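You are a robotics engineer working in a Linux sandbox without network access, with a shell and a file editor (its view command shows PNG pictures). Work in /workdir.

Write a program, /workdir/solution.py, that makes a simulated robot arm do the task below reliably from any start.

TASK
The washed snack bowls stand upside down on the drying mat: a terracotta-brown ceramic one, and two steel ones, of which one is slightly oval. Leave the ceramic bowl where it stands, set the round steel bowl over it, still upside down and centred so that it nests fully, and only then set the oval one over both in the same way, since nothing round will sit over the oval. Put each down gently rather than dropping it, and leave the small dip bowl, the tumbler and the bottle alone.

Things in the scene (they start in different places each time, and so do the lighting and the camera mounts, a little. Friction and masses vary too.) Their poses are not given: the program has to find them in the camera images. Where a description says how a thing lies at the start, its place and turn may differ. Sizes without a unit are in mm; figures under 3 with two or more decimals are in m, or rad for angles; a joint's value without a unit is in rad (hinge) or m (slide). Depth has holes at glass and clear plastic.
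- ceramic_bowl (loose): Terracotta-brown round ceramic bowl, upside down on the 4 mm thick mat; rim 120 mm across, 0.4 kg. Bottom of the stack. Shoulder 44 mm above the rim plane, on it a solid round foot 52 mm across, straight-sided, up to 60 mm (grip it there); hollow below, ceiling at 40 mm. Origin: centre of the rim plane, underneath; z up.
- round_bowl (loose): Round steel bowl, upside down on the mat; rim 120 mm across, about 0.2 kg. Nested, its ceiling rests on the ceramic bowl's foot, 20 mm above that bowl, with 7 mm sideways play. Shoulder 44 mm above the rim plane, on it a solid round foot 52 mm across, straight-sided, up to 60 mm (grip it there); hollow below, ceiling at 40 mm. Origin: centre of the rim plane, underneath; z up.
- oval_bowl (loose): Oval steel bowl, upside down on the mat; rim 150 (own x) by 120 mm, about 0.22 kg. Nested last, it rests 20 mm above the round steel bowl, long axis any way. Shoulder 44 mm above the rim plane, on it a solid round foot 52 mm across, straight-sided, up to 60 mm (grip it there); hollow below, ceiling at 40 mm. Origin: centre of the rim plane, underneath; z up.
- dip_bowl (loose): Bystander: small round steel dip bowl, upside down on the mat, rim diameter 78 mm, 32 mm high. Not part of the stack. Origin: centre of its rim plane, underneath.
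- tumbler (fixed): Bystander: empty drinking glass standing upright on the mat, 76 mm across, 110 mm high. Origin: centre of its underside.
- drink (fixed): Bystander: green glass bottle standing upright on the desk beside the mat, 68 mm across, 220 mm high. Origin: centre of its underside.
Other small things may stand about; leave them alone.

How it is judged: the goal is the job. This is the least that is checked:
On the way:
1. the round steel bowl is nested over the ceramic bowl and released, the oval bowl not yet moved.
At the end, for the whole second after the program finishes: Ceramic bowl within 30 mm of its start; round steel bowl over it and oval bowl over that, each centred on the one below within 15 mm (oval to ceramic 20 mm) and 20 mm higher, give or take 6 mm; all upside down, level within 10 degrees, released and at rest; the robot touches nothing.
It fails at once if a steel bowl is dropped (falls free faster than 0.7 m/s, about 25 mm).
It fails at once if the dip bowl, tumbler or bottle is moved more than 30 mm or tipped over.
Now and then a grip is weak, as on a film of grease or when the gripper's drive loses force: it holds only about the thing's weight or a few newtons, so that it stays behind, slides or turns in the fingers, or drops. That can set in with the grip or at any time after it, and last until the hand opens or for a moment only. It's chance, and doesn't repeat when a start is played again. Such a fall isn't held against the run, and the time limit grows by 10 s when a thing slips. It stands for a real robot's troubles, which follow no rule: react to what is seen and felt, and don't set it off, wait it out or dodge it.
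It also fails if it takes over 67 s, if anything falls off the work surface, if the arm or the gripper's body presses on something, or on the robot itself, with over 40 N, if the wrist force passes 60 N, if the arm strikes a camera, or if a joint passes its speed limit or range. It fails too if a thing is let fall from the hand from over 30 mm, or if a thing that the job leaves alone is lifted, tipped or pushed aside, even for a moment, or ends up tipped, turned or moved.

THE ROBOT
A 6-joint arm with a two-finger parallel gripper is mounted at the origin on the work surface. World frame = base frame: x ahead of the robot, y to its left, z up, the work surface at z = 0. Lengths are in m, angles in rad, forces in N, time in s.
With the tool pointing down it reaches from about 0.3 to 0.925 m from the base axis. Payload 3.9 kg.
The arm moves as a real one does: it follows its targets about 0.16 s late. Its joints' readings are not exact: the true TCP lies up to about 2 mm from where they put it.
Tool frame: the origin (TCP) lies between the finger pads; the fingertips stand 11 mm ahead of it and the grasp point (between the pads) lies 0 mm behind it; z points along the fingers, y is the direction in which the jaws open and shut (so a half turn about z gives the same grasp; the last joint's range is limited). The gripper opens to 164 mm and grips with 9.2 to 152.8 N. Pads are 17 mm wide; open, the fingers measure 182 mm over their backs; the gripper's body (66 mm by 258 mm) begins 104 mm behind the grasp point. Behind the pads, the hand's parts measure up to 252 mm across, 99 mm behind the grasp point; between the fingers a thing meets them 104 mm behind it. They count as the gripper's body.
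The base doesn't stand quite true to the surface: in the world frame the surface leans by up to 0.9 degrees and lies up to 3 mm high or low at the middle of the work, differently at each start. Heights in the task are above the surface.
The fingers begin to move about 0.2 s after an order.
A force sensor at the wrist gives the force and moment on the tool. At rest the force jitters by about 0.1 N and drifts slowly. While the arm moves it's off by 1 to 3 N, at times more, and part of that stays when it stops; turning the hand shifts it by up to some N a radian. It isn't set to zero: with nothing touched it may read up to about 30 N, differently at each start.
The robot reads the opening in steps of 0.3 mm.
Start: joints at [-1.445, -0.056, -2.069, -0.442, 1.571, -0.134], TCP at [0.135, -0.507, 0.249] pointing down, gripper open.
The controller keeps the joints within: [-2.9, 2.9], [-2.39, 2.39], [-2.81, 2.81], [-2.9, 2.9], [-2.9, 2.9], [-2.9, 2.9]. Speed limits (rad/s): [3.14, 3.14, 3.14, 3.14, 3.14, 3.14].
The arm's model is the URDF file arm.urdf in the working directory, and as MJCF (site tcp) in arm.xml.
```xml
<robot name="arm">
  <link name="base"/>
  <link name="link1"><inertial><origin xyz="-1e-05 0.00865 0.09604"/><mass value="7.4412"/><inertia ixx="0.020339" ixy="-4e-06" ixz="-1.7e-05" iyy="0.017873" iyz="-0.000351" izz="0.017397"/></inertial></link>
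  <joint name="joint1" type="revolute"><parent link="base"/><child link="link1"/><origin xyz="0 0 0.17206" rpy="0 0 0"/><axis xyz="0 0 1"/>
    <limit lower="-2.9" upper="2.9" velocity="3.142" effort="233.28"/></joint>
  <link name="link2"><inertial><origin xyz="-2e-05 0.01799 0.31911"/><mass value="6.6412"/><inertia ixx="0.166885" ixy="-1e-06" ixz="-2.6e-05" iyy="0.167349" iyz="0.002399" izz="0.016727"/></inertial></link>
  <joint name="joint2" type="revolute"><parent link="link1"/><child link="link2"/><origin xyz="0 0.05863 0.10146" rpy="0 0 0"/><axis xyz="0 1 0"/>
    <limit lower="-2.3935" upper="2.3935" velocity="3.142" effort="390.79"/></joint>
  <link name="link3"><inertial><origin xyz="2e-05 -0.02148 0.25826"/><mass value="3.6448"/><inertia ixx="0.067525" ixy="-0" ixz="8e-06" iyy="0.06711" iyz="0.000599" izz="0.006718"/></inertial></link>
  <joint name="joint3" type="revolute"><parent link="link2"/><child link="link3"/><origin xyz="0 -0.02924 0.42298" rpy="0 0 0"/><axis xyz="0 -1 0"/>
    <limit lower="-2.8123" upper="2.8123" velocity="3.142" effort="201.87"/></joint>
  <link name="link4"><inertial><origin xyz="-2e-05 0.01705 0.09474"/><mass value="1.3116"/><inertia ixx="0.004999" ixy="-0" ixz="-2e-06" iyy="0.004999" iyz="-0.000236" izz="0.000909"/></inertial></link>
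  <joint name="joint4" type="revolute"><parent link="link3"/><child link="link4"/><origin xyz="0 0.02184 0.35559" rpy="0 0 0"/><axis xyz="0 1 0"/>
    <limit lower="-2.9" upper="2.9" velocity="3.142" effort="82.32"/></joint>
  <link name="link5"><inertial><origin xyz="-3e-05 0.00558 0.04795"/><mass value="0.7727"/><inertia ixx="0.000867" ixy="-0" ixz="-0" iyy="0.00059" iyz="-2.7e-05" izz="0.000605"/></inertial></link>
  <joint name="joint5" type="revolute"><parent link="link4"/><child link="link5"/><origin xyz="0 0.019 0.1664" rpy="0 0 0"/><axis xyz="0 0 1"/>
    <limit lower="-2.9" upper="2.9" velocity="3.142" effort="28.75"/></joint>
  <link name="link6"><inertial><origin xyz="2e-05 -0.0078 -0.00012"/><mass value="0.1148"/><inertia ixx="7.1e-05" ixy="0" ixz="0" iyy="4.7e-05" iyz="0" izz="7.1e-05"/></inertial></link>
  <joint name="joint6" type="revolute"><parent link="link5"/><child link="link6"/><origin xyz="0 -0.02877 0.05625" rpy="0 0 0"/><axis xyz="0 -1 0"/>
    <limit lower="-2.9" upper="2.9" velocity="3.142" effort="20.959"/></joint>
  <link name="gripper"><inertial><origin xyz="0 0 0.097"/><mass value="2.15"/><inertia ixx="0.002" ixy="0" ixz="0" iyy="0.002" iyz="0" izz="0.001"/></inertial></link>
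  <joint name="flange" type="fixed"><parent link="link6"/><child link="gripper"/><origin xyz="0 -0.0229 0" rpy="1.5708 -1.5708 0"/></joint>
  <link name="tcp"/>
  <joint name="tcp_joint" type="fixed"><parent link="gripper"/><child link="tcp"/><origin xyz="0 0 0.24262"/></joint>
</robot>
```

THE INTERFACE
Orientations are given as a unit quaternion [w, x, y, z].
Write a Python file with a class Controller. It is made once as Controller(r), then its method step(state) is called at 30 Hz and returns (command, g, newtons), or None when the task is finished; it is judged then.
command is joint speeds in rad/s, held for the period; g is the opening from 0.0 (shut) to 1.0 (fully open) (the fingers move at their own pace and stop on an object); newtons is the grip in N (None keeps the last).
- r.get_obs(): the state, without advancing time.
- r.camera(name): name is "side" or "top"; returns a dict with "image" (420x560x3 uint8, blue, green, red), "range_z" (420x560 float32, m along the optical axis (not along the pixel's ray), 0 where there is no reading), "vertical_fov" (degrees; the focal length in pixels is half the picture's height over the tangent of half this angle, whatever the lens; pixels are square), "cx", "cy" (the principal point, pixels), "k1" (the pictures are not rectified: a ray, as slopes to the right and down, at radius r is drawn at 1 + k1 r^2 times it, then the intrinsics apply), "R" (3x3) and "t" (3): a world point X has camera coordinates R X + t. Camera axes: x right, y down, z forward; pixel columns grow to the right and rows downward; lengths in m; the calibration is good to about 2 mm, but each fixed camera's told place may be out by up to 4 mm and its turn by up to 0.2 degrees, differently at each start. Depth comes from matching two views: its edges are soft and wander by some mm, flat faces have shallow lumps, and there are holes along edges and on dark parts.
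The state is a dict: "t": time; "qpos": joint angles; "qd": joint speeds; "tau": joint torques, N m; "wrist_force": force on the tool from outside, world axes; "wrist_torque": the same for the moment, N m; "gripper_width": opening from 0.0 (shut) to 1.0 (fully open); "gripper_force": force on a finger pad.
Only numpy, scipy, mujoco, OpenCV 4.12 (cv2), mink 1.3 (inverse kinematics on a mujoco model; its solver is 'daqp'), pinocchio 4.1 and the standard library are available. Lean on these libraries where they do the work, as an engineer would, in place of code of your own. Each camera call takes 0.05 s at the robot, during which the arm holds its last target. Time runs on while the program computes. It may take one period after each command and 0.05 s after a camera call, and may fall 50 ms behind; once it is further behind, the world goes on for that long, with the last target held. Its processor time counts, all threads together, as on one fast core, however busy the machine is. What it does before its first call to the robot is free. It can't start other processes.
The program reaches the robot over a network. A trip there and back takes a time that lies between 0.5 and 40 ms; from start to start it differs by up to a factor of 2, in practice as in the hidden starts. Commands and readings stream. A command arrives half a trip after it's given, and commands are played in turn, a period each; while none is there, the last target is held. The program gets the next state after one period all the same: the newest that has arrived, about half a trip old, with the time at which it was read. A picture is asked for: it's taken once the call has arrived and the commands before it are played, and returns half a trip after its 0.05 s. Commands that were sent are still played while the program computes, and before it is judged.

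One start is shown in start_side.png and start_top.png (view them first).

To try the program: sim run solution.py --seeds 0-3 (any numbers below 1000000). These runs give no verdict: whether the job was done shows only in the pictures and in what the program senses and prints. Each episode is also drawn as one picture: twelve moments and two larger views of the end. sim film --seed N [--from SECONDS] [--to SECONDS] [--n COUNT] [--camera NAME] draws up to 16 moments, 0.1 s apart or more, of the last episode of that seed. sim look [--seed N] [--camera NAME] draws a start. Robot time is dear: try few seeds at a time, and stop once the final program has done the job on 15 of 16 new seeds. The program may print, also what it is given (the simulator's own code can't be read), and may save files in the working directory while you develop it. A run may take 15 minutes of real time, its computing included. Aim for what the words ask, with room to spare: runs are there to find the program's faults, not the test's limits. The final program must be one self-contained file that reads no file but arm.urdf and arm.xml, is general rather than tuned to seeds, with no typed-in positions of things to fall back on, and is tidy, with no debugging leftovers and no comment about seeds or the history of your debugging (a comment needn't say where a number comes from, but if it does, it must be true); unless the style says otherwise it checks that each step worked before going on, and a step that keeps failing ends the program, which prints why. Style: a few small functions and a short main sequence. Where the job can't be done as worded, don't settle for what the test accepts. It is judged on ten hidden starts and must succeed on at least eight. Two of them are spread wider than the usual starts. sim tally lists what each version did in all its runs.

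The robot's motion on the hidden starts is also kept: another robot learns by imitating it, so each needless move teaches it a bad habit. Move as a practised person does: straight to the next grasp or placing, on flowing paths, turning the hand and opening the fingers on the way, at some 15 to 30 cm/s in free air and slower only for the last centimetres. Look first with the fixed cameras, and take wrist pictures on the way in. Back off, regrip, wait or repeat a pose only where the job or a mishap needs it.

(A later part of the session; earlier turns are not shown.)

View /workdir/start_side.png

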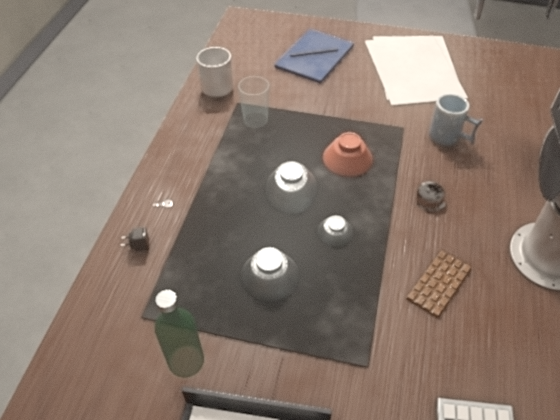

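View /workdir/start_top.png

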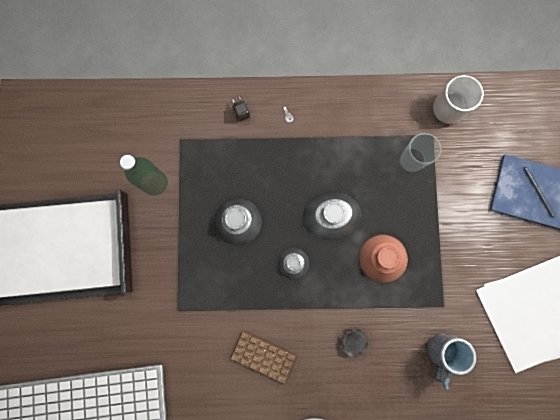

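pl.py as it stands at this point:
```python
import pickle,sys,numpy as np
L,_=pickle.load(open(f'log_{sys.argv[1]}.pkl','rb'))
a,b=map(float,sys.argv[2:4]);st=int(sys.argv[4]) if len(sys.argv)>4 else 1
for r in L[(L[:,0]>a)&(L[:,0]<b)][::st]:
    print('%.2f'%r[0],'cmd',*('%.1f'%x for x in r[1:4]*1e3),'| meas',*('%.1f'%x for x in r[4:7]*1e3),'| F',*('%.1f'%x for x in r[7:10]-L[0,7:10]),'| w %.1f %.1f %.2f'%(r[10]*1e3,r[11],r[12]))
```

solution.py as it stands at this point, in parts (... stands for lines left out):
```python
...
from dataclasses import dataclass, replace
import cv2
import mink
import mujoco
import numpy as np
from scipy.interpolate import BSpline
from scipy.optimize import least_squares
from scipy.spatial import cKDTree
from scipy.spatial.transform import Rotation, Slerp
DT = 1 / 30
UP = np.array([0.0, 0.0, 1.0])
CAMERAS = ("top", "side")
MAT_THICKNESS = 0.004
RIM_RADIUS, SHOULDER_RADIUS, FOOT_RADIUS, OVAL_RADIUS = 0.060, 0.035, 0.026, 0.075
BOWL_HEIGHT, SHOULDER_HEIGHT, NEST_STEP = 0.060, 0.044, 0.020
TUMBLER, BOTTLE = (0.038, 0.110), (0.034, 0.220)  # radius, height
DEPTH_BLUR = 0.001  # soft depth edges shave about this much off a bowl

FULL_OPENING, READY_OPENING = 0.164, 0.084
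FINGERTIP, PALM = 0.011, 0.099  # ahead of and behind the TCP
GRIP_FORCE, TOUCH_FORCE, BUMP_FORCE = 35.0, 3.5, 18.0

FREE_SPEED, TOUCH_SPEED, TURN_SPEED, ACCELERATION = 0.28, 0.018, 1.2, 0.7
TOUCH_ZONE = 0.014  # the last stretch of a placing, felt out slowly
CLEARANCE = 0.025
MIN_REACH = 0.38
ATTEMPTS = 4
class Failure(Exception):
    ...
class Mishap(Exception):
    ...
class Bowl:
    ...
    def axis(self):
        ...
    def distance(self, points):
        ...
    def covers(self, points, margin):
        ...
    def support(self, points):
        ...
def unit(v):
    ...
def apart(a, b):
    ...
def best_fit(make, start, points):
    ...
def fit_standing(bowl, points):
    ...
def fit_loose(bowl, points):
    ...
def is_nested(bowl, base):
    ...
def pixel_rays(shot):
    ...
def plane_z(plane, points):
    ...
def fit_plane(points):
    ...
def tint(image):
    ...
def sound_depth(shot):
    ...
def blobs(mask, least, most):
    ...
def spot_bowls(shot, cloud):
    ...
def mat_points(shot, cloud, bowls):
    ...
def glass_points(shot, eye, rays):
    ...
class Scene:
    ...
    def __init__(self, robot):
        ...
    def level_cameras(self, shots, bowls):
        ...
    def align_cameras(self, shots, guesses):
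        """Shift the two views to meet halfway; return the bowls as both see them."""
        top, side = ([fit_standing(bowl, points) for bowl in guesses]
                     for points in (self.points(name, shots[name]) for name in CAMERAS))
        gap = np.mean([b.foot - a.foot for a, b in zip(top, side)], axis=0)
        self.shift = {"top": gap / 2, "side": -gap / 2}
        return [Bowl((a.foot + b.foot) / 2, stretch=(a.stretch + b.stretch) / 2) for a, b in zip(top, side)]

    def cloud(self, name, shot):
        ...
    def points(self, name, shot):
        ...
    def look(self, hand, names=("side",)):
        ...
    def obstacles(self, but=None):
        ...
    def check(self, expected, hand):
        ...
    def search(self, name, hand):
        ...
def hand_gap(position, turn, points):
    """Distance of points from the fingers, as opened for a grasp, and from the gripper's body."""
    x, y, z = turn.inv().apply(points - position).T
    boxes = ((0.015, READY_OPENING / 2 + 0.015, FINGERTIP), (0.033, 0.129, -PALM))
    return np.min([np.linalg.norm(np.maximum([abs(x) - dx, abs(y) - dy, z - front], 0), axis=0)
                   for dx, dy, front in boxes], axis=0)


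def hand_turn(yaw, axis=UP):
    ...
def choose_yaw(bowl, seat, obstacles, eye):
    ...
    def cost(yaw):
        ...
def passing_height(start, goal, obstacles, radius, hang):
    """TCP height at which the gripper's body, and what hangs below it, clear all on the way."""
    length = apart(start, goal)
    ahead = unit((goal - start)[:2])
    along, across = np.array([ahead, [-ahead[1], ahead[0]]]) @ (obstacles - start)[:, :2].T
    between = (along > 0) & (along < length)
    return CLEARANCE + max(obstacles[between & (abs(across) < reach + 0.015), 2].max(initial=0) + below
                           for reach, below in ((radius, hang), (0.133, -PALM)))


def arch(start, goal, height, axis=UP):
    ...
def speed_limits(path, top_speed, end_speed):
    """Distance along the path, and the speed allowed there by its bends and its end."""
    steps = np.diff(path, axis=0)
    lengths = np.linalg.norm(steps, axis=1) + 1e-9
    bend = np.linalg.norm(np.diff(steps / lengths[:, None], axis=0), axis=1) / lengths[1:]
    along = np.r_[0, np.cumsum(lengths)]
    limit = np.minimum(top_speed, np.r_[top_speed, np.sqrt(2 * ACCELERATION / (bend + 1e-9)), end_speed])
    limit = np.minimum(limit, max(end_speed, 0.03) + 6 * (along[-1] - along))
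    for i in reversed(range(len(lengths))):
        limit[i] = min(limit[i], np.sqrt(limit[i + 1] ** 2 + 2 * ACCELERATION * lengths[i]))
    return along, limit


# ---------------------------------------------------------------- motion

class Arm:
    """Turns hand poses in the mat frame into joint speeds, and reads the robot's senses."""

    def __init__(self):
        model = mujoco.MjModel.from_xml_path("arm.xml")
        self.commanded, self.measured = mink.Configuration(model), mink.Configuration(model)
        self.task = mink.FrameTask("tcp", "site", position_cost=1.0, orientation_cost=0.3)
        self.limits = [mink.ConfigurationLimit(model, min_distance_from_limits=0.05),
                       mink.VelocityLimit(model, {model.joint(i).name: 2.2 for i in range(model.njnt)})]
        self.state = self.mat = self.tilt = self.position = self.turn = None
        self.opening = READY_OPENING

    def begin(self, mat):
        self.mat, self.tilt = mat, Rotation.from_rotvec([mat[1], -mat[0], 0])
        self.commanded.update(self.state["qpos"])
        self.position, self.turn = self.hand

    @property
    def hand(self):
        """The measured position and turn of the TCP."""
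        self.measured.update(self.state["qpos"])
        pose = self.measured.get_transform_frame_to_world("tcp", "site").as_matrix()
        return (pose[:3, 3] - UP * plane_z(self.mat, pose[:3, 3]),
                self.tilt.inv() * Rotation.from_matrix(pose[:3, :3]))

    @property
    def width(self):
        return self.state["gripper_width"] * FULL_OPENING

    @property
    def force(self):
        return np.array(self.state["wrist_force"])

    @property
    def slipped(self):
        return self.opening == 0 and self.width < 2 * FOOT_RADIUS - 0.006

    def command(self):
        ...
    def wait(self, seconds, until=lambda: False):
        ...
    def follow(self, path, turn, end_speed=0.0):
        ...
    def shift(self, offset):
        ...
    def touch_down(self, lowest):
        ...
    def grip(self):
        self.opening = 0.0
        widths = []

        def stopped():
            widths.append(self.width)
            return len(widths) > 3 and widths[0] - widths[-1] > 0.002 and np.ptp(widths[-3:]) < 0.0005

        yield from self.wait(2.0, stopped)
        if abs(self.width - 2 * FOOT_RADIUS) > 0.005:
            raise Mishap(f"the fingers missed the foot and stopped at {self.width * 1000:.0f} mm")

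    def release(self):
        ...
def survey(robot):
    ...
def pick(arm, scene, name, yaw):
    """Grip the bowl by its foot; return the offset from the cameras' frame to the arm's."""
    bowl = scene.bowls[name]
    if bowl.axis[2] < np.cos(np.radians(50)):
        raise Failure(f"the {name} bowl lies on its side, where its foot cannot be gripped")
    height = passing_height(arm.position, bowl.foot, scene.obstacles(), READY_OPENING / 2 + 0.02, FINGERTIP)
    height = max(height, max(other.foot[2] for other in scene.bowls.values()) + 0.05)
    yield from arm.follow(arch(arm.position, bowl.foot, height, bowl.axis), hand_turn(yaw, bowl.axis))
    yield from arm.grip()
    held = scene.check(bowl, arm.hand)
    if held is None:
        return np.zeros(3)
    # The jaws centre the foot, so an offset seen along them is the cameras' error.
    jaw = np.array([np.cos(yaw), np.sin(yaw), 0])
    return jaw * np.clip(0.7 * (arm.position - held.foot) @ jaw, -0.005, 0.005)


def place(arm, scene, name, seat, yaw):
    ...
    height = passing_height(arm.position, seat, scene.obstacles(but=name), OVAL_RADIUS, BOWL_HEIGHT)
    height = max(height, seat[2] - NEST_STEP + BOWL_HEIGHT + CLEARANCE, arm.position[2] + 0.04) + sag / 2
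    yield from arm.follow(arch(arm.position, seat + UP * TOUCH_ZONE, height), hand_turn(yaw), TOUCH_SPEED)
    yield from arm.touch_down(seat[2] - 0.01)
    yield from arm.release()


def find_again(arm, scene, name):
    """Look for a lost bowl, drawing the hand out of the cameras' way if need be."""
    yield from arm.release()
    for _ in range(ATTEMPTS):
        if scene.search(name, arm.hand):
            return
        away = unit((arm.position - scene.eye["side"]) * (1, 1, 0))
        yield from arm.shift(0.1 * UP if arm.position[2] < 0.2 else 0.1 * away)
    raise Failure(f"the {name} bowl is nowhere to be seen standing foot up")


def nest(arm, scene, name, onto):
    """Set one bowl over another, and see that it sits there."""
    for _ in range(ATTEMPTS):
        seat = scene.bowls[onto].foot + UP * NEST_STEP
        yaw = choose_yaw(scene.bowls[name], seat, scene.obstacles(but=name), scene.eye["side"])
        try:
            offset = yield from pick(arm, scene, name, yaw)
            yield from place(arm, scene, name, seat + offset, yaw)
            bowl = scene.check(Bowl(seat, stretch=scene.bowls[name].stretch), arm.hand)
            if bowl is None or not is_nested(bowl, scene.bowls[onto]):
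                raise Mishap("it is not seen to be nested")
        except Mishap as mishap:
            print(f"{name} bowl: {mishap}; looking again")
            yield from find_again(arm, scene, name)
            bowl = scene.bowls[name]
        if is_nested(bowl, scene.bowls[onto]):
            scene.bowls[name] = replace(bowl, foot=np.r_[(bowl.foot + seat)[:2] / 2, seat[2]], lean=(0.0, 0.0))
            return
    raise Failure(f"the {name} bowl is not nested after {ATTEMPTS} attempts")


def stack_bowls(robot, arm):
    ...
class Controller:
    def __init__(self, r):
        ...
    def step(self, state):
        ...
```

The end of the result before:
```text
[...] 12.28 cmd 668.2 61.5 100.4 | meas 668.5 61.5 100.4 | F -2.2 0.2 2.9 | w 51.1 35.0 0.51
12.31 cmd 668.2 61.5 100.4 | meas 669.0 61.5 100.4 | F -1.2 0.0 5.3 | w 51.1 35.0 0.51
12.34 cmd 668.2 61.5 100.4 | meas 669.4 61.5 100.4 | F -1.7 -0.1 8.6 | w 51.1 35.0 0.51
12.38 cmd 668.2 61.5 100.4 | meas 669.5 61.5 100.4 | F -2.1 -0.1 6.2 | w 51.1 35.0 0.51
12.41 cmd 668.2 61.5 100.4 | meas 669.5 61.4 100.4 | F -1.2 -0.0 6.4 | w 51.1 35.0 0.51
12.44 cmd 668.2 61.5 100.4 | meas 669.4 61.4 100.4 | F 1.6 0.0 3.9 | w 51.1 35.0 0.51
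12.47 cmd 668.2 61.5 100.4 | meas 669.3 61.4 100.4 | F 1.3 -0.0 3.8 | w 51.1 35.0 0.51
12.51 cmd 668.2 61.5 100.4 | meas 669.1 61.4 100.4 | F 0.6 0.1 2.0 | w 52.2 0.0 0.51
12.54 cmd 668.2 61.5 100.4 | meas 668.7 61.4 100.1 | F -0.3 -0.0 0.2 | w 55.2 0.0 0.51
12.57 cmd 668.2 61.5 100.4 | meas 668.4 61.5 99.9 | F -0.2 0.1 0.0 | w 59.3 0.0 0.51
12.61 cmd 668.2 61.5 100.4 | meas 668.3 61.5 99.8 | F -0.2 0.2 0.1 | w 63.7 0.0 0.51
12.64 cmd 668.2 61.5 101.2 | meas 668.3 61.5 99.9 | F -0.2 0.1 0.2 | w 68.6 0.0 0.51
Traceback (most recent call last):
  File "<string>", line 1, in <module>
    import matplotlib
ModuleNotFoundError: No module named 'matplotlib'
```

```bash
cd /workdir; python3 - <<'E'
s=open('solution.py').read()
def rep(a,b):
    global s
    assert s.count(a)==1,a
    s=s.replace(a,b)
rep('''        gap = np.mean([b.foot - a.foot for a, b in zip(top, side)], axis=0)
        self.shift = {"top": gap / 2, "side": -gap / 2}
        return [Bowl((a.foot + b.foot) / 2, stretch=(a.stretch + b.stretch) / 2) for a, b in zip(top, side)]
''','''        gaps = np.array([b.foot - a.foot for a, b in zip(top, side)])
        # A bowl that is partly hidden from the side disagrees with the others, and is taken from above only.
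        agree = apart(gaps, np.median(gaps, axis=0)) < 0.008
        if not agree.any():
            raise Mishap("the two cameras disagree about the bowls")
        half = gaps[agree].mean(axis=0) / 2
        self.shift = {"top": half, "side": -half}
        return [Bowl((a.foot + b.foot) / 2, stretch=0.7 * a.stretch + 0.3 * b.stretch) if both
                else replace(a, foot=a.foot + half) for a, b, both in zip(top, side, agree)]
''')
rep('''    between = (along > 0) & (along < length)
    return CLEARANCE + max(obstacles[between & (abs(across) < reach + 0.015), 2].max(initial=0) + below
                           for reach, below in ((radius, hang), (0.133, -PALM)))
''','''    beyond = along - np.clip(along, 0, length)
    under_load = (beyond == 0) & (abs(across) < radius + 0.015)
    under_body = np.hypot(beyond, across) < BODY_HALF_LENGTH + 0.02
    return CLEARANCE + max(obstacles[under_load, 2].max(initial=0) + hang,
                           obstacles[under_body, 2].max(initial=0) - PALM)
''')
rep("(0.033, 0.129, -PALM)","(BODY_HALF_WIDTH, BODY_HALF_LENGTH, -PALM)")
rep("GRIP_FORCE, TOUCH_FORCE, BUMP","BODY_HALF_WIDTH, BODY_HALF_LENGTH = 0.033, 0.129\nGRIP_FORCE, TOUCH_FORCE, BUMP")
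rep('''    @property
    def slipped(self):
        return self.opening == 0 and self.width < 2 * FOOT_RADIUS - 0.006
''','''    @property
    def holding(self):
        return self.opening == 0 and abs(self.width - 2 * FOOT_RADIUS) < 0.006

    @property
    def slipped(self):
        return self.opening == 0 and self.width <= 2 * FOOT_RADIUS - 0.006
''')
rep("        if abs(self.width - 2 * FOOT_RADIUS) > 0.005:\n","        if not self.holding:\n")
rep('''def find_again(''','''def put_back(arm, scene, name, yaw):
    """Return a bowl that is still in the hand to where it was taken from."""
    try:
        yield from place(arm, scene, name, scene.bowls[name].foot, yaw)
    except Mishap as mishap:
        if arm.holding:
            raise Failure(f"the {name} bowl cannot be put down: {mishap}") from mishap


def find_again(''')
rep('''looking again")
''','''looking again")
            if arm.holding:
                yield from put_back(arm, scene, name, yaw)
''')
open('solution.py','w').write(s)
E
cat > drop.py <<'E'

_pl=place
CUR={}
def place(arm,scene,name,seat,yaw):
    CUR.update(name=name,a=arm.position.copy(),b=seat,n=CUR.get('n',0)+1)
    yield from _pl(arm,scene,name,seat,yaw)
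DONE={}
def hook(s,o,st):
    a=s.arm
    if CUR and a.holding and CUR['name'] not in DONE and CUR['name'] in FR and a.position[2]>CUR['a'][2]+.002:
        f=apart(a.position,CUR['a'])/apart(CUR['a'],CUR['b'])
        if f>=FR[CUR['name']]: DONE[CUR['name']]=st['t'];print('INDUCED',CUR['name'],st['t'])
    if any(st['t']-t<.2 for t in DONE.values()): return o[0],.06/.164,o[2]
    return o
Controller.hook=hook
E
(cat solution.py tail.py drop.py; echo "FR={'round':0.0,'oval':0.5}") > dev.py; sim run dev.py --seeds 2-3
```

```text
seed 2: ran (23.15 s, 0.22 s of it while the program computed)
  peaks (forces smoothed over 0.04 s; joint_speed as a share of its limit): {'wrist_N': 9.68, 'joint_speed': 0.25}
  printed:
    {'ceramic': [463.0, 215.0], 'round': [591.0, 112.0], 'oval': [542.0, -158.0]} [1.4, 1.4, 13.0]
    t4.32 check (array([ 4.4,  1.3, -0.9]), array([-1.1, -1.4])) hand [0.2 0.3 0.6] w 51.1
    INDUCED round 4.4083
    round bowl: it slipped out of the fingers; looking again
    t5.81 search True {'ceramic': ([463.0, 215.0, 60.0], [0.0, 0.0]), 'round': ([593.0, 111.0, 59.0], [-1.0, -1.0]), 'oval': ([542.0, -158.0, 60.0], [0.0, 0.0])}
    t7.47 check (array([ 4.5,  1.4, -0.1]), array([-1.2, -2.2])) hand [0.2 0.  0.5] w 51.1
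    t10.50 check (array([1.3, 1.4, 2.9]), array([0.4, 0.5])) hand [-3.6 -0.7 -0.1] w 68.6
    t13.50 check (array([ 6.3, -1.4, -1. ]), array([ 2.5, -2.9])) hand [ 0.2 -0.3  0.6] w 51.1
    INDUCED oval 14.825
    oval bowl: it slipped out of the fingers; looking again
    t16.26 search True {'ceramic': ([463.0, 215.0, 60.0], [0.0, 0.0]), 'round': ([463.0, 216.0, 80.0], [0.0, 0.0]), 'oval': ([498.0, 87.0, 74.0], [3.0, 12.0])}
    t18.13 check (array([ 5.3,  0.1, -1.5]), array([3.1, 9.6])) hand [ 0.5 -0.3  0.6] w 51.1
    t21.06 check (array([-1.4,  1.9,  2.6]), array([-2.1,  0.9])) hand [-3.8 -0.7  1.2] w 68.3
    done: both steel bowls are nested
    log 4754826
seed 3: ran (22.5 s, 0.28 s of it while the program computed)
  peaks (forces smoothed over 0.04 s; joint_speed as a share of its limit): {'wrist_N': 8.79, 'joint_speed': 0.47}
  printed:
    {'ceramic': [687.0, 88.0], 'round': [447.0, -172.0], 'oval': [480.0, 264.0]} [3.7, 1.7, 10.7]
    t3.23 check (array([-3.8, -1.1, -3.7]), array([-2.6, -5.7])) hand [ 0.7 -0.1  0.7] w 50.9
    INDUCED round 3.3333
    round bowl: it slipped out of the fingers; looking again
    t4.73 search True {'ceramic': ([687.0, 88.0, 60.0], [0.0, 0.0]), 'round': ([441.0, -172.0, 57.0], [-1.0, -4.0]), 'oval': ([480.0, 264.0, 60.0], [0.0, 0.0])}
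    t6.47 check (array([-1.9,  1.7, -0.5]), array([-1.6, -3.4])) hand [ 0.7 -0.5  0.7] w 51.1
    t10.27 check (array([ 0.8,  2.2, -2.1]), array([2.1, 0.9])) hand [ 1.2  0.2 -1.4] w 68.6
    t12.90 check (array([-2.8, -2.4,  0.1]), array([-2.5, -1. ])) hand [0.6 0.5 0.8] w 50.9
    INDUCED oval 14.025
    oval bowl: it slipped out of the fingers; looking again
    t15.39 search True {'ceramic': ([687.0, 88.0, 60.0], [0.0, 0.0]), 'round': ([693.0, 82.0, 80.0], [0.0, 0.0]), 'oval': ([628.0, 175.0, 81.0], [-18.0, 31.0])}
    t17.61 check (array([1.8, 1. , 0.8]), array([-13.3,  35.1])) hand [0.5 0.3 0.8] w 50.9
    t20.41 check (array([ 0.9, -0.7, -3.2]), array([ 3. , -2.7])) hand [-1.2 -0.2  5. ] w 67.3
    done: both steel bowls are nested
    log 6981652
seed 2 drawn, picture: /workdir/pics/film_12_2.png
seed 3 drawn, picture: /workdir/pics/film_12_3.png
2 run
```

View /workdir/pics/film_12_3.png

View /workdir/pics/film_12_2.png

```bash
cd /workdir; python3 pl.py 4754826 4.0 7.6 3; echo; python3 pl.py 6981652 17.3 20.5 2
```

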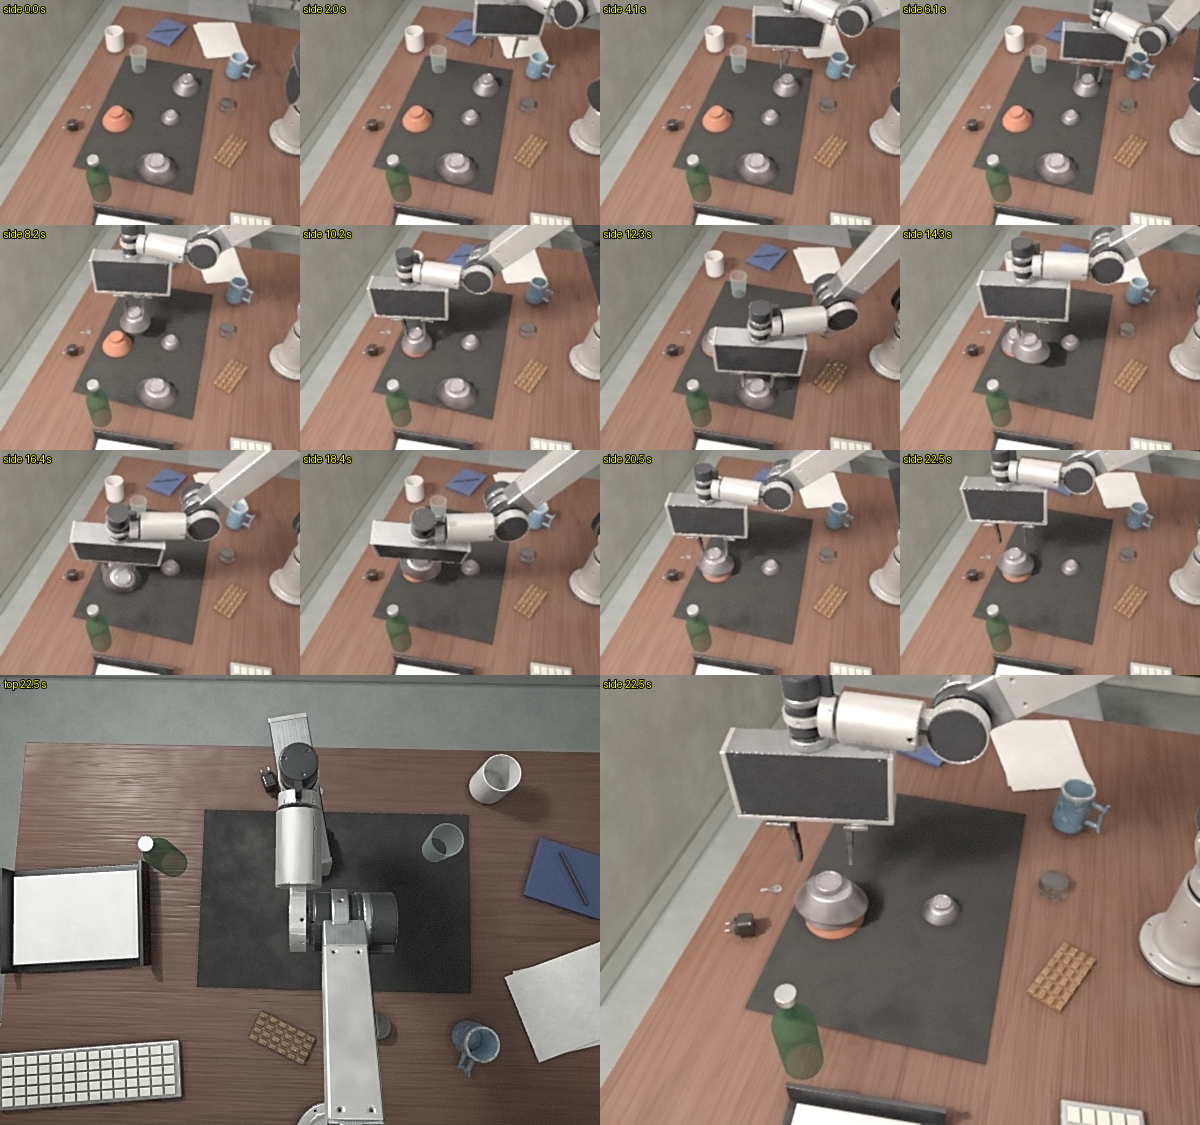

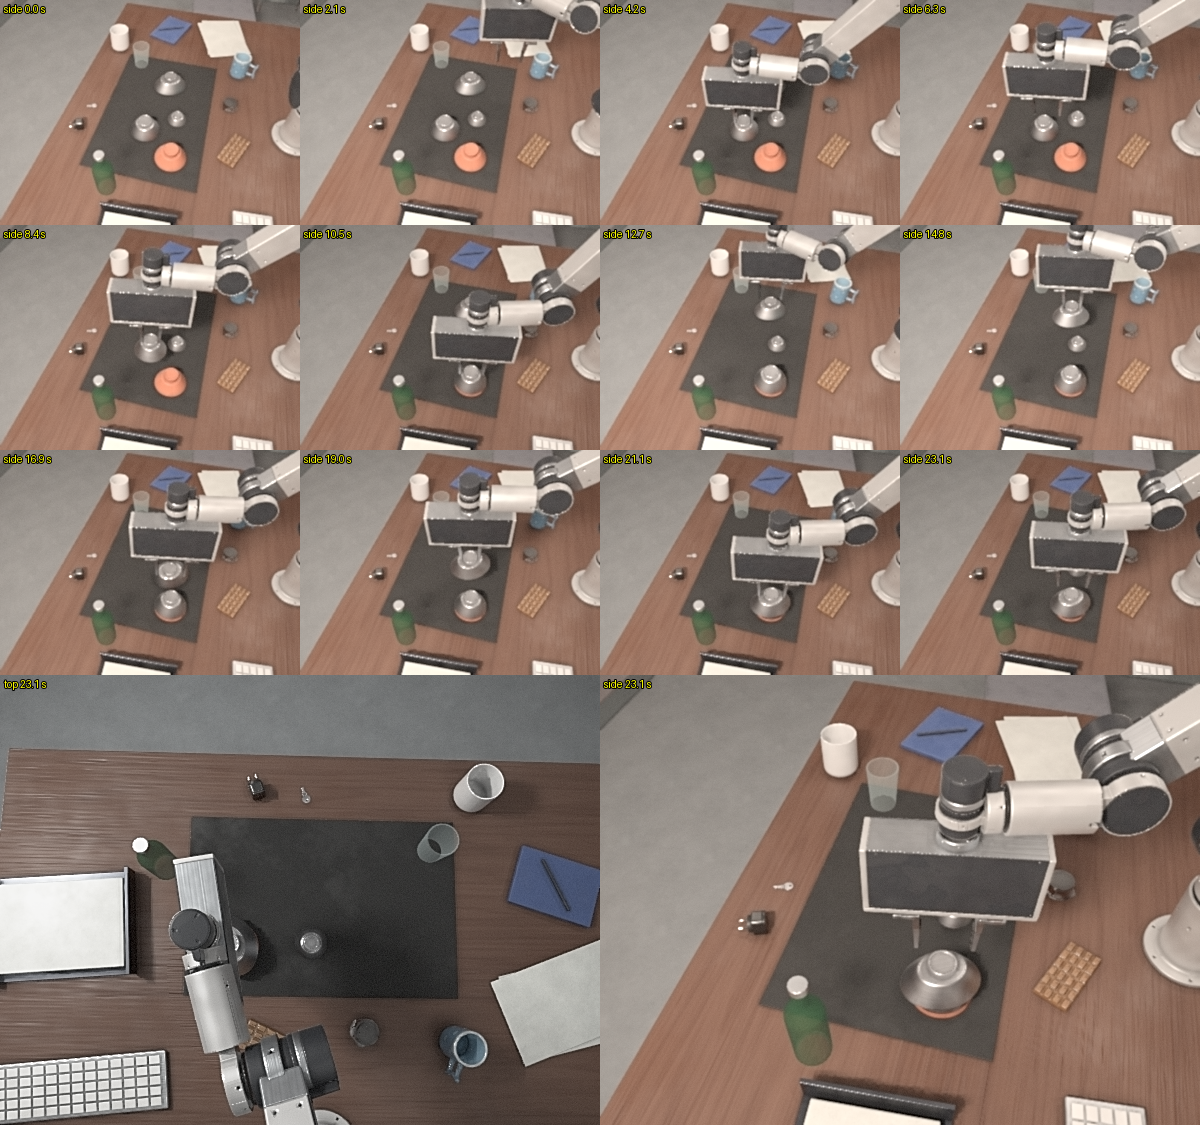

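```text
4.02 cmd 590.7 112.1 60.0 | meas 591.1 112.5 61.0 | F -0.0 -0.2 -0.2 | w 79.9 0.0 0.00
4.12 cmd 590.7 112.1 60.0 | meas 591.1 112.5 60.7 | F 0.0 -0.3 0.1 | w 66.5 0.0 0.00
4.22 cmd 590.7 112.1 60.0 | meas 590.8 112.4 60.5 | F -7.6 -1.8 8.5 | w 52.2 3.8 0.00
4.32 cmd 590.7 112.1 60.8 | meas 590.9 112.4 60.6 | F -4.0 -0.8 6.4 | w 51.1 35.0 0.00
4.47 cmd 590.7 112.1 67.8 | meas 590.8 112.4 60.5 | F -0.2 -0.2 1.0 | w 51.1 35.0 0.37
4.58 cmd 590.7 112.1 81.8 | meas 589.5 112.4 61.4 | F -0.3 0.1 -4.2 | w 51.1 35.0 0.37
4.67 cmd 590.7 112.1 102.8 | meas 589.4 112.3 69.4 | F -0.1 -0.2 -0.9 | w 55.2 0.0 0.00
4.78 cmd 590.3 112.4 126.0 | meas 590.1 112.4 84.5 | F 0.8 -0.2 -1.8 | w 59.3 0.0 0.00
4.88 cmd 583.7 117.6 140.3 | meas 590.5 112.4 105.2 | F 0.9 -0.4 0.2 | w 55.7 0.0 0.00
4.97 cmd 570.4 128.0 145.0 | meas 589.1 113.5 125.5 | F 1.2 -1.7 0.7 | w 42.6 0.0 0.00
5.08 cmd 565.5 131.8 145.0 | meas 582.2 119.5 139.3 | F 1.0 -0.5 1.8 | w 28.0 0.0 0.00
5.17 cmd 565.5 131.8 145.0 | meas 572.9 126.9 144.5 | F -1.4 0.7 0.5 | w 13.1 0.0 0.51
5.28 cmd 565.5 131.8 145.0 | meas 567.8 130.4 145.1 | F -0.6 0.3 0.1 | w 2.1 0.0 0.51
5.38 cmd 565.5 131.8 145.0 | meas 566.4 131.3 145.1 | F -0.3 0.2 0.0 | w 4.9 0.0 0.51
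5.47 cmd 565.5 131.8 145.0 | meas 566.0 131.6 145.1 | F -0.1 -0.2 0.1 | w 18.2 0.0 0.51
5.58 cmd 565.5 131.8 145.0 | meas 565.8 131.7 145.2 | F -0.2 -0.1 0.1 | w 32.9 0.0 0.51
5.67 cmd 565.5 131.8 145.0 | meas 565.8 131.7 145.2 | F -0.2 -0.2 0.1 | w 47.8 0.0 0.51
5.78 cmd 565.5 131.8 145.0 | meas 565.8 131.8 145.2 | F -0.1 -0.3 0.1 | w 62.7 0.0 0.51
6.04 cmd 568.1 129.8 141.7 | meas 565.7 131.8 145.3 | F 0.1 -0.1 0.1 | w 83.8 0.0 0.51
6.14 cmd 574.5 124.7 133.3 | meas 566.0 131.7 144.6 | F -0.8 0.5 1.1 | w 84.0 0.0 0.51
6.24 cmd 583.9 117.4 121.2 | meas 568.8 129.3 139.9 | F -1.3 0.3 0.8 | w 84.0 0.0 0.51
6.34 cmd 590.0 112.6 113.0 | meas 575.8 123.9 131.2 | F -0.1 0.8 0.3 | w 84.0 0.0 0.51
6.44 cmd 592.4 111.0 99.7 | meas 583.3 117.5 120.8 | F 0.7 -0.3 -0.3 | w 84.0 0.0 0.51
6.54 cmd 592.8 111.0 81.5 | meas 589.8 113.3 111.6 | F 1.7 -0.9 1.6 | w 84.0 0.0 0.51
6.64 cmd 593.0 111.2 69.4 | meas 593.2 111.5 97.9 | F -0.1 -0.9 -0.0 | w 84.0 0.0 0.51
6.74 cmd 593.1 111.3 62.6 | meas 593.5 111.1 82.1 | F 0.8 -0.2 -1.2 | w 84.0 0.0 0.51
6.84 cmd 593.1 111.3 59.5 | meas 593.5 111.1 70.6 | F 0.5 -0.1 -0.8 | w 84.0 0.0 0.51
6.94 cmd 593.1 111.3 59.1 | meas 593.6 111.2 63.8 | F 0.2 -0.0 -0.6 | w 84.0 0.0 0.00
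7.04 cmd 593.1 111.3 59.1 | meas 593.5 111.3 60.8 | F -0.1 -0.2 -0.4 | w 84.0 0.0 0.00
7.14 cmd 593.1 111.3 59.1 | meas 593.6 111.3 60.0 | F 0.2 -0.2 0.1 | w 83.0 0.0 0.00
7.24 cmd 593.1 111.3 59.1 | meas 593.6 111.4 59.8 | F -0.1 -0.3 0.2 | w 71.4 0.0 0.00
7.34 cmd 593.1 111.3 59.1 | meas 593.4 111.4 59.6 | F -4.2 -0.9 2.2 | w 57.0 1.6 0.00
7.44 cmd 593.1 111.3 59.1 | meas 593.3 111.3 59.6 | F -2.5 -0.3 3.7 | w 51.1 35.0 0.00

17.31 cmd 627.8 174.7 80.8 | meas 628.3 175.4 81.9 | F 0.3 0.1 -0.3 | w 79.9 0.0 0.00
17.38 cmd 627.8 174.7 80.8 | meas 628.4 175.3 81.8 | F 0.2 -0.1 -0.3 | w 71.4 0.0 0.00
17.44 cmd 627.8 174.7 80.8 | meas 628.4 175.2 81.7 | F -0.1 0.1 -0.2 | w 61.9 0.0 0.00
17.51 cmd 627.8 174.7 80.8 | meas 628.3 175.1 81.5 | F -3.5 -0.4 1.9 | w 51.9 2.4 0.00
17.57 cmd 627.8 174.7 80.8 | meas 628.3 175.0 81.5 | F -0.3 0.5 0.3 | w 50.9 35.0 0.00
17.71 cmd 627.8 174.7 83.1 | meas 628.4 175.0 81.5 | F -0.4 0.7 0.7 | w 50.9 35.0 0.00
17.77 cmd 627.8 174.7 88.6 | meas 628.4 175.0 81.5 | F -0.4 0.8 0.8 | w 50.9 35.0 0.00
17.84 cmd 627.8 174.7 97.1 | meas 628.1 174.8 81.9 | F 0.1 0.6 -3.7 | w 50.9 35.0 0.00
17.91 cmd 627.8 174.7 108.8 | meas 627.2 174.4 84.2 | F -0.3 0.2 -5.1 | w 50.9 35.0 0.00
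17.98 cmd 627.8 174.7 123.6 | meas 626.7 174.2 89.9 | F -0.1 -0.1 -5.4 | w 50.9 35.0 0.00
18.04 cmd 627.8 174.7 141.1 | meas 626.9 174.3 99.1 | F -0.1 -0.4 -4.4 | w 50.9 35.0 0.00
18.11 cmd 627.8 174.7 158.2 | meas 627.1 174.3 111.3 | F -0.6 -0.2 -5.5 | w 50.9 35.0 0.00
18.18 cmd 628.5 173.8 172.1 | meas 627.1 174.5 125.9 | F 0.3 -0.2 -4.7 | w 50.9 35.0 0.00
18.24 cmd 631.2 169.8 181.6 | meas 627.4 174.7 142.0 | F 0.5 1.2 -3.4 | w 50.9 35.0 0.00
18.31 cmd 636.2 162.6 186.0 | meas 628.3 174.4 157.6 | F -0.5 2.1 -0.7 | w 50.9 35.0 0.00
18.38 cmd 643.3 152.3 186.3 | meas 630.2 172.2 170.5 | F -1.6 2.0 -0.2 | w 50.9 35.0 0.00
18.44 cmd 652.2 139.3 186.3 | meas 633.5 167.4 179.1 | F -1.6 3.0 -0.1 | w 50.9 35.0 0.00
18.51 cmd 662.4 124.5 186.3 | meas 638.5 159.9 183.1 | F -0.6 2.5 -0.8 | w 50.9 35.0 0.00
18.57 cmd 672.0 110.6 186.3 | meas 645.3 149.6 184.4 | F -1.1 2.5 -2.6 | w 50.9 35.0 0.00
18.64 cmd 679.8 99.3 186.3 | meas 653.8 136.9 185.1 | F -0.8 0.9 -2.4 | w 50.9 35.0 0.00
18.71 cmd 685.7 90.8 184.6 | meas 663.4 123.1 186.0 | F 0.8 -0.6 -3.2 | w 50.9 35.0 0.00
18.77 cmd 689.6 85.1 177.5 | meas 672.1 110.0 186.4 | F 1.2 -2.4 -2.4 | w 50.9 35.0 0.00
18.84 cmd 691.5 82.4 165.2 | meas 679.5 99.0 185.9 | F 0.7 -2.4 -1.1 | w 50.9 35.0 0.00
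18.91 cmd 691.7 82.0 150.2 | meas 685.3 90.8 182.4 | F 2.1 -1.8 -0.1 | w 50.9 35.0 0.00
18.98 cmd 691.7 82.0 137.9 | meas 688.9 85.4 174.5 | F 1.7 -2.1 0.4 | w 50.9 35.0 0.00
19.04 cmd 691.7 82.0 128.6 | meas 690.9 82.7 162.9 | F 1.3 -1.2 -2.2 | w 50.9 35.0 0.00
19.11 cmd 691.7 82.0 122.2 | meas 691.8 81.8 150.5 | F 0.5 -0.7 -3.5 | w 50.9 35.0 0.00
19.18 cmd 691.7 82.0 117.9 | meas 691.8 81.6 139.0 | F 0.1 -0.7 -4.2 | w 50.9 35.0 0.00
19.24 cmd 691.7 82.0 115.0 | meas 691.7 81.6 130.1 | F 0.2 -0.5 -4.0 | w 50.9 35.0 0.00
19.31 cmd 691.7 82.0 114.0 | meas 691.8 81.8 123.8 | F 0.3 -0.3 -4.3 | w 50.9 35.0 0.00
19.38 cmd 691.7 82.0 112.8 | meas 692.0 82.0 119.5 | F -0.2 -0.4 -3.3 | w 51.1 25.8 0.00
19.44 cmd 691.7 82.0 111.6 | meas 692.1 82.0 116.8 | F -0.2 -0.1 -3.5 | w 50.1 35.0 0.00
19.51 cmd 691.7 82.0 110.4 | meas 692.2 82.1 115.2 | F 0.3 -0.4 -3.3 | w 49.8 35.0 0.00
19.57 cmd 691.7 82.0 109.2 | meas 692.4 82.1 113.9 | F 0.3 -0.1 -2.7 | w 49.8 35.0 0.00
19.64 cmd 691.7 82.0 108.0 | meas 692.4 82.1 112.6 | F 0.2 -0.1 -2.6 | w 49.8 35.0 0.00
19.71 cmd 691.7 82.0 106.8 | meas 692.3 82.1 111.2 | F 0.2 -0.1 -2.8 | w 49.8 35.0 0.00
19.77 cmd 691.7 82.0 105.6 | meas 692.3 82.0 109.9 | F 0.2 -0.5 -2.6 | w 49.8 35.0 0.00
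19.84 cmd 691.7 82.0 104.4 | meas 692.3 82.1 108.6 | F 0.4 -0.1 -2.7 | w 49.8 35.0 0.00
19.91 cmd 691.7 82.0 103.2 | meas 692.2 82.0 107.4 | F 0.0 0.1 -2.7 | w 49.8 35.0 0.00
19.98 cmd 691.7 82.0 102.0 | meas 692.2 82.0 106.2 | F -0.1 0.1 -2.5 | w 49.8 35.0 0.00
20.04 cmd 691.7 82.0 105.4 | meas 692.6 82.1 105.4 | F -1.8 0.1 5.1 | w 49.8 35.0 0.51
20.11 cmd 691.7 82.0 105.4 | meas 693.5 82.1 105.3 | F -2.4 -0.3 9.9 | w 49.8 35.0 0.51
20.18 cmd 691.7 82.0 105.4 | meas 693.5 82.1 105.4 | F 0.9 -0.0 4.9 | w 49.8 35.0 0.51
20.24 cmd 691.7 82.0 105.4 | meas 693.0 82.1 105.4 | F 1.0 -0.1 3.1 | w 49.8 35.0 0.51
20.31 cmd 691.7 82.0 105.4 | meas 692.4 82.1 105.3 | F -0.4 0.1 -0.3 | w 54.0 0.0 0.51
20.38 cmd 691.7 82.0 105.4 | meas 691.8 82.1 104.9 | F -0.4 0.1 -0.4 | w 62.4 0.0 0.51
```

```bash
cd /workdir; sed -i 's/np.clip(0.7 \* (arm.position - held.foot) @ jaw, -0.005, 0.005)/np.clip(0.8 * (arm.position - held.foot) @ jaw, -0.006, 0.006)/' solution.py
(cat solution.py tail.py drop.py; echo "FR={'round':0.68,'oval':0.78}") > dev.py; sim run dev.py --seeds 4-5; (cat solution.py tail.py drop.py; echo "FR={'round':0.25,'oval':0.95}") > dev.py; sim run dev.py --seeds 6
```

```text
seed 4: stopped at 20.35 s: the force at the wrist passed 60 N (20.35 s, 0.28 s of it while the program computed)
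  peaks (forces smoothed over 0.04 s; joint_speed as a share of its limit): {'wrist_N': 60.35, 'joint_speed': 0.38}
  printed:
    {'ceramic': [617.0, 204.0], 'round': [588.0, -3.0], 'oval': [612.0, -181.0]} [2.8, 2.4, 13.3]
    t4.02 check (array([-2.7, -1.7,  0.8]), array([0.5, 0.7])) hand [0.7 0.2 0.8] w 51.1
    INDUCED round 5.1083
    round bowl: it slipped out of the fingers; looking again
    t6.38 search True {'ceramic': ([617.0, 204.0, 60.0], [0.0, 0.0]), 'round': ([613.0, 171.0, 79.0], [-5.0, -22.0]), 'oval': ([612.0, -181.0, 60.0], [0.0, 0.0])}
    t8.34 check (array([-5.7, -0.1,  0.6]), array([ -7.8, -22.9])) hand [ 0.7 -0.   0.9] w 51.1
    t11.14 check (array([2.8, 0.4, 0.7]), array([-1.6,  1.5])) hand [4.6 0.7 0.9] w 68.6
    t14.24 check (array([-1.3,  1.5, -4. ]), array([ 1.7, -6.2])) hand [ 0.7 -0.3  0.9] w 51.1
    INDUCED oval 15.975
    oval bowl: it slipped out of the fingers; looking again
    t17.31 search True {'ceramic': ([617.0, 204.0, 60.0], [0.0, 0.0]), 'round': ([618.0, 204.0, 80.0], [0.0, 0.0]), 'oval': ([607.0, 199.0, 102.0], [-9.0, 1.0])}
    oval bowl: the fingers missed the foot and stopped at 2 mm; looking again
seed 5: ran (25.42 s, 0.28 s of it while the program computed)
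  peaks (forces smoothed over 0.04 s; joint_speed as a share of its limit): {'wrist_N': 15.69, 'joint_speed': 0.59}
  printed:
    {'ceramic': [421.0, -240.0], 'round': [551.0, 107.0], 'oval': [697.0, -53.0]} [2.4, 2.2, 13.3]
    t4.25 check (array([-2.1,  1.3,  1.2]), array([-1. ,  2.8])) hand [0.4 0.2 0.6] w 51.1
    INDUCED round 5.7083
    round bowl: it slipped out of the fingers; looking again
    t7.08 search True {'ceramic': ([421.0, -240.0, 60.0], [0.0, 0.0]), 'round': ([464.0, -144.0, 77.0], [12.0, 19.0]), 'oval': ([697.0, -53.0, 60.0], [0.0, 0.0])}
    t9.21 check (array([-0.9,  1.2,  1.3]), array([ 9.2, 23.3])) hand [ 0.4 -0.   0.5] w 51.1
    t12.04 check (array([4.8, 3.1, 1. ]), array([2. , 2.8])) hand [0.6 0.1 1.1] w 68.3
    t14.87 check (array([-2.1,  1.5,  0.4]), array([-0.5,  0.4])) hand [ 0.4 -0.   0.6] w 51.1
    INDUCED oval 16.425
    oval bowl: it slipped out of the fingers; looking again
    t17.73 search True {'ceramic': ([421.0, -240.0, 60.0], [0.0, 0.0]), 'round': ([423.0, -239.0, 80.0], [0.0, 0.0]), 'oval': ([467.0, -202.0, 82.0], [39.0, 35.0])}
    t20.26 check (array([-1.6, -5.5,  1.4]), array([45.7, 33.6])) hand [ 0.4 -0.   0.3] w 51.1
    t23.32 check (array([ 5.2,  1.9, -0. ]), array([ 3. , -2.8])) hand [1.9 0.5 1.8] w 68.3
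    done: both steel bowls are nested
    log 6698040
seed 4 drawn, picture: /workdir/pics/film_14_4.png
seed 5 drawn, picture: /workdir/pics/film_14_5.png
2 run
seed 6: ran (20.96 s, 0.22 s of it while the program computed)
  peaks (forces smoothed over 0.04 s; joint_speed as a share of its limit): {'wrist_N': 13.22, 'joint_speed': 0.36}
  printed:
    {'ceramic': [481.0, -220.0], 'round': [436.0, 175.0], 'oval': [624.0, 107.0]} [3.9, 1.4, 12.7]
    t5.08 check (array([-0.7,  0.9, -0.7]), array([-0.5,  0.5])) hand [0.3 0.1 0.4] w 51.1
    INDUCED round 6.0167
    round bowl: it slipped out of the fingers; looking again
    t7.48 search True {'ceramic': ([481.0, -220.0, 60.0], [0.0, 0.0]), 'round': ([460.0, 35.0, 60.0], [1.0, -0.0]), 'oval': ([624.0, 107.0, 60.0], [0.0, 0.0])}
    t9.40 check (array([-1. , -0.4, -0.6]), array([ 1.1, -0.6])) hand [ 0.4 -0.1  0.5] w 51.1
    t12.72 check (array([ 3.1,  3.3, -1.1]), array([1.2, 3.1])) hand [ 0.8 -0.2 -0.4] w 68.6
    t15.65 check (array([-1. , -1.8, -2.5]), array([ 1.4, -3.8])) hand [0.4 0.1 0.7] w 51.1
    INDUCED oval 17.5167
    oval bowl: it slipped out of the fingers; looking again
    t18.75 search True {'ceramic': ([481.0, -220.0, 60.0], [0.0, 0.0]), 'round': ([482.0, -218.0, 80.0], [0.0, 0.0]), 'oval': ([478.0, -227.0, 98.0], [-2.0, -3.0])}
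    done: both steel bowls are nested
    log 4681266
seed 6 drawn, picture: /workdir/pics/film_15_6.png
1 run
```

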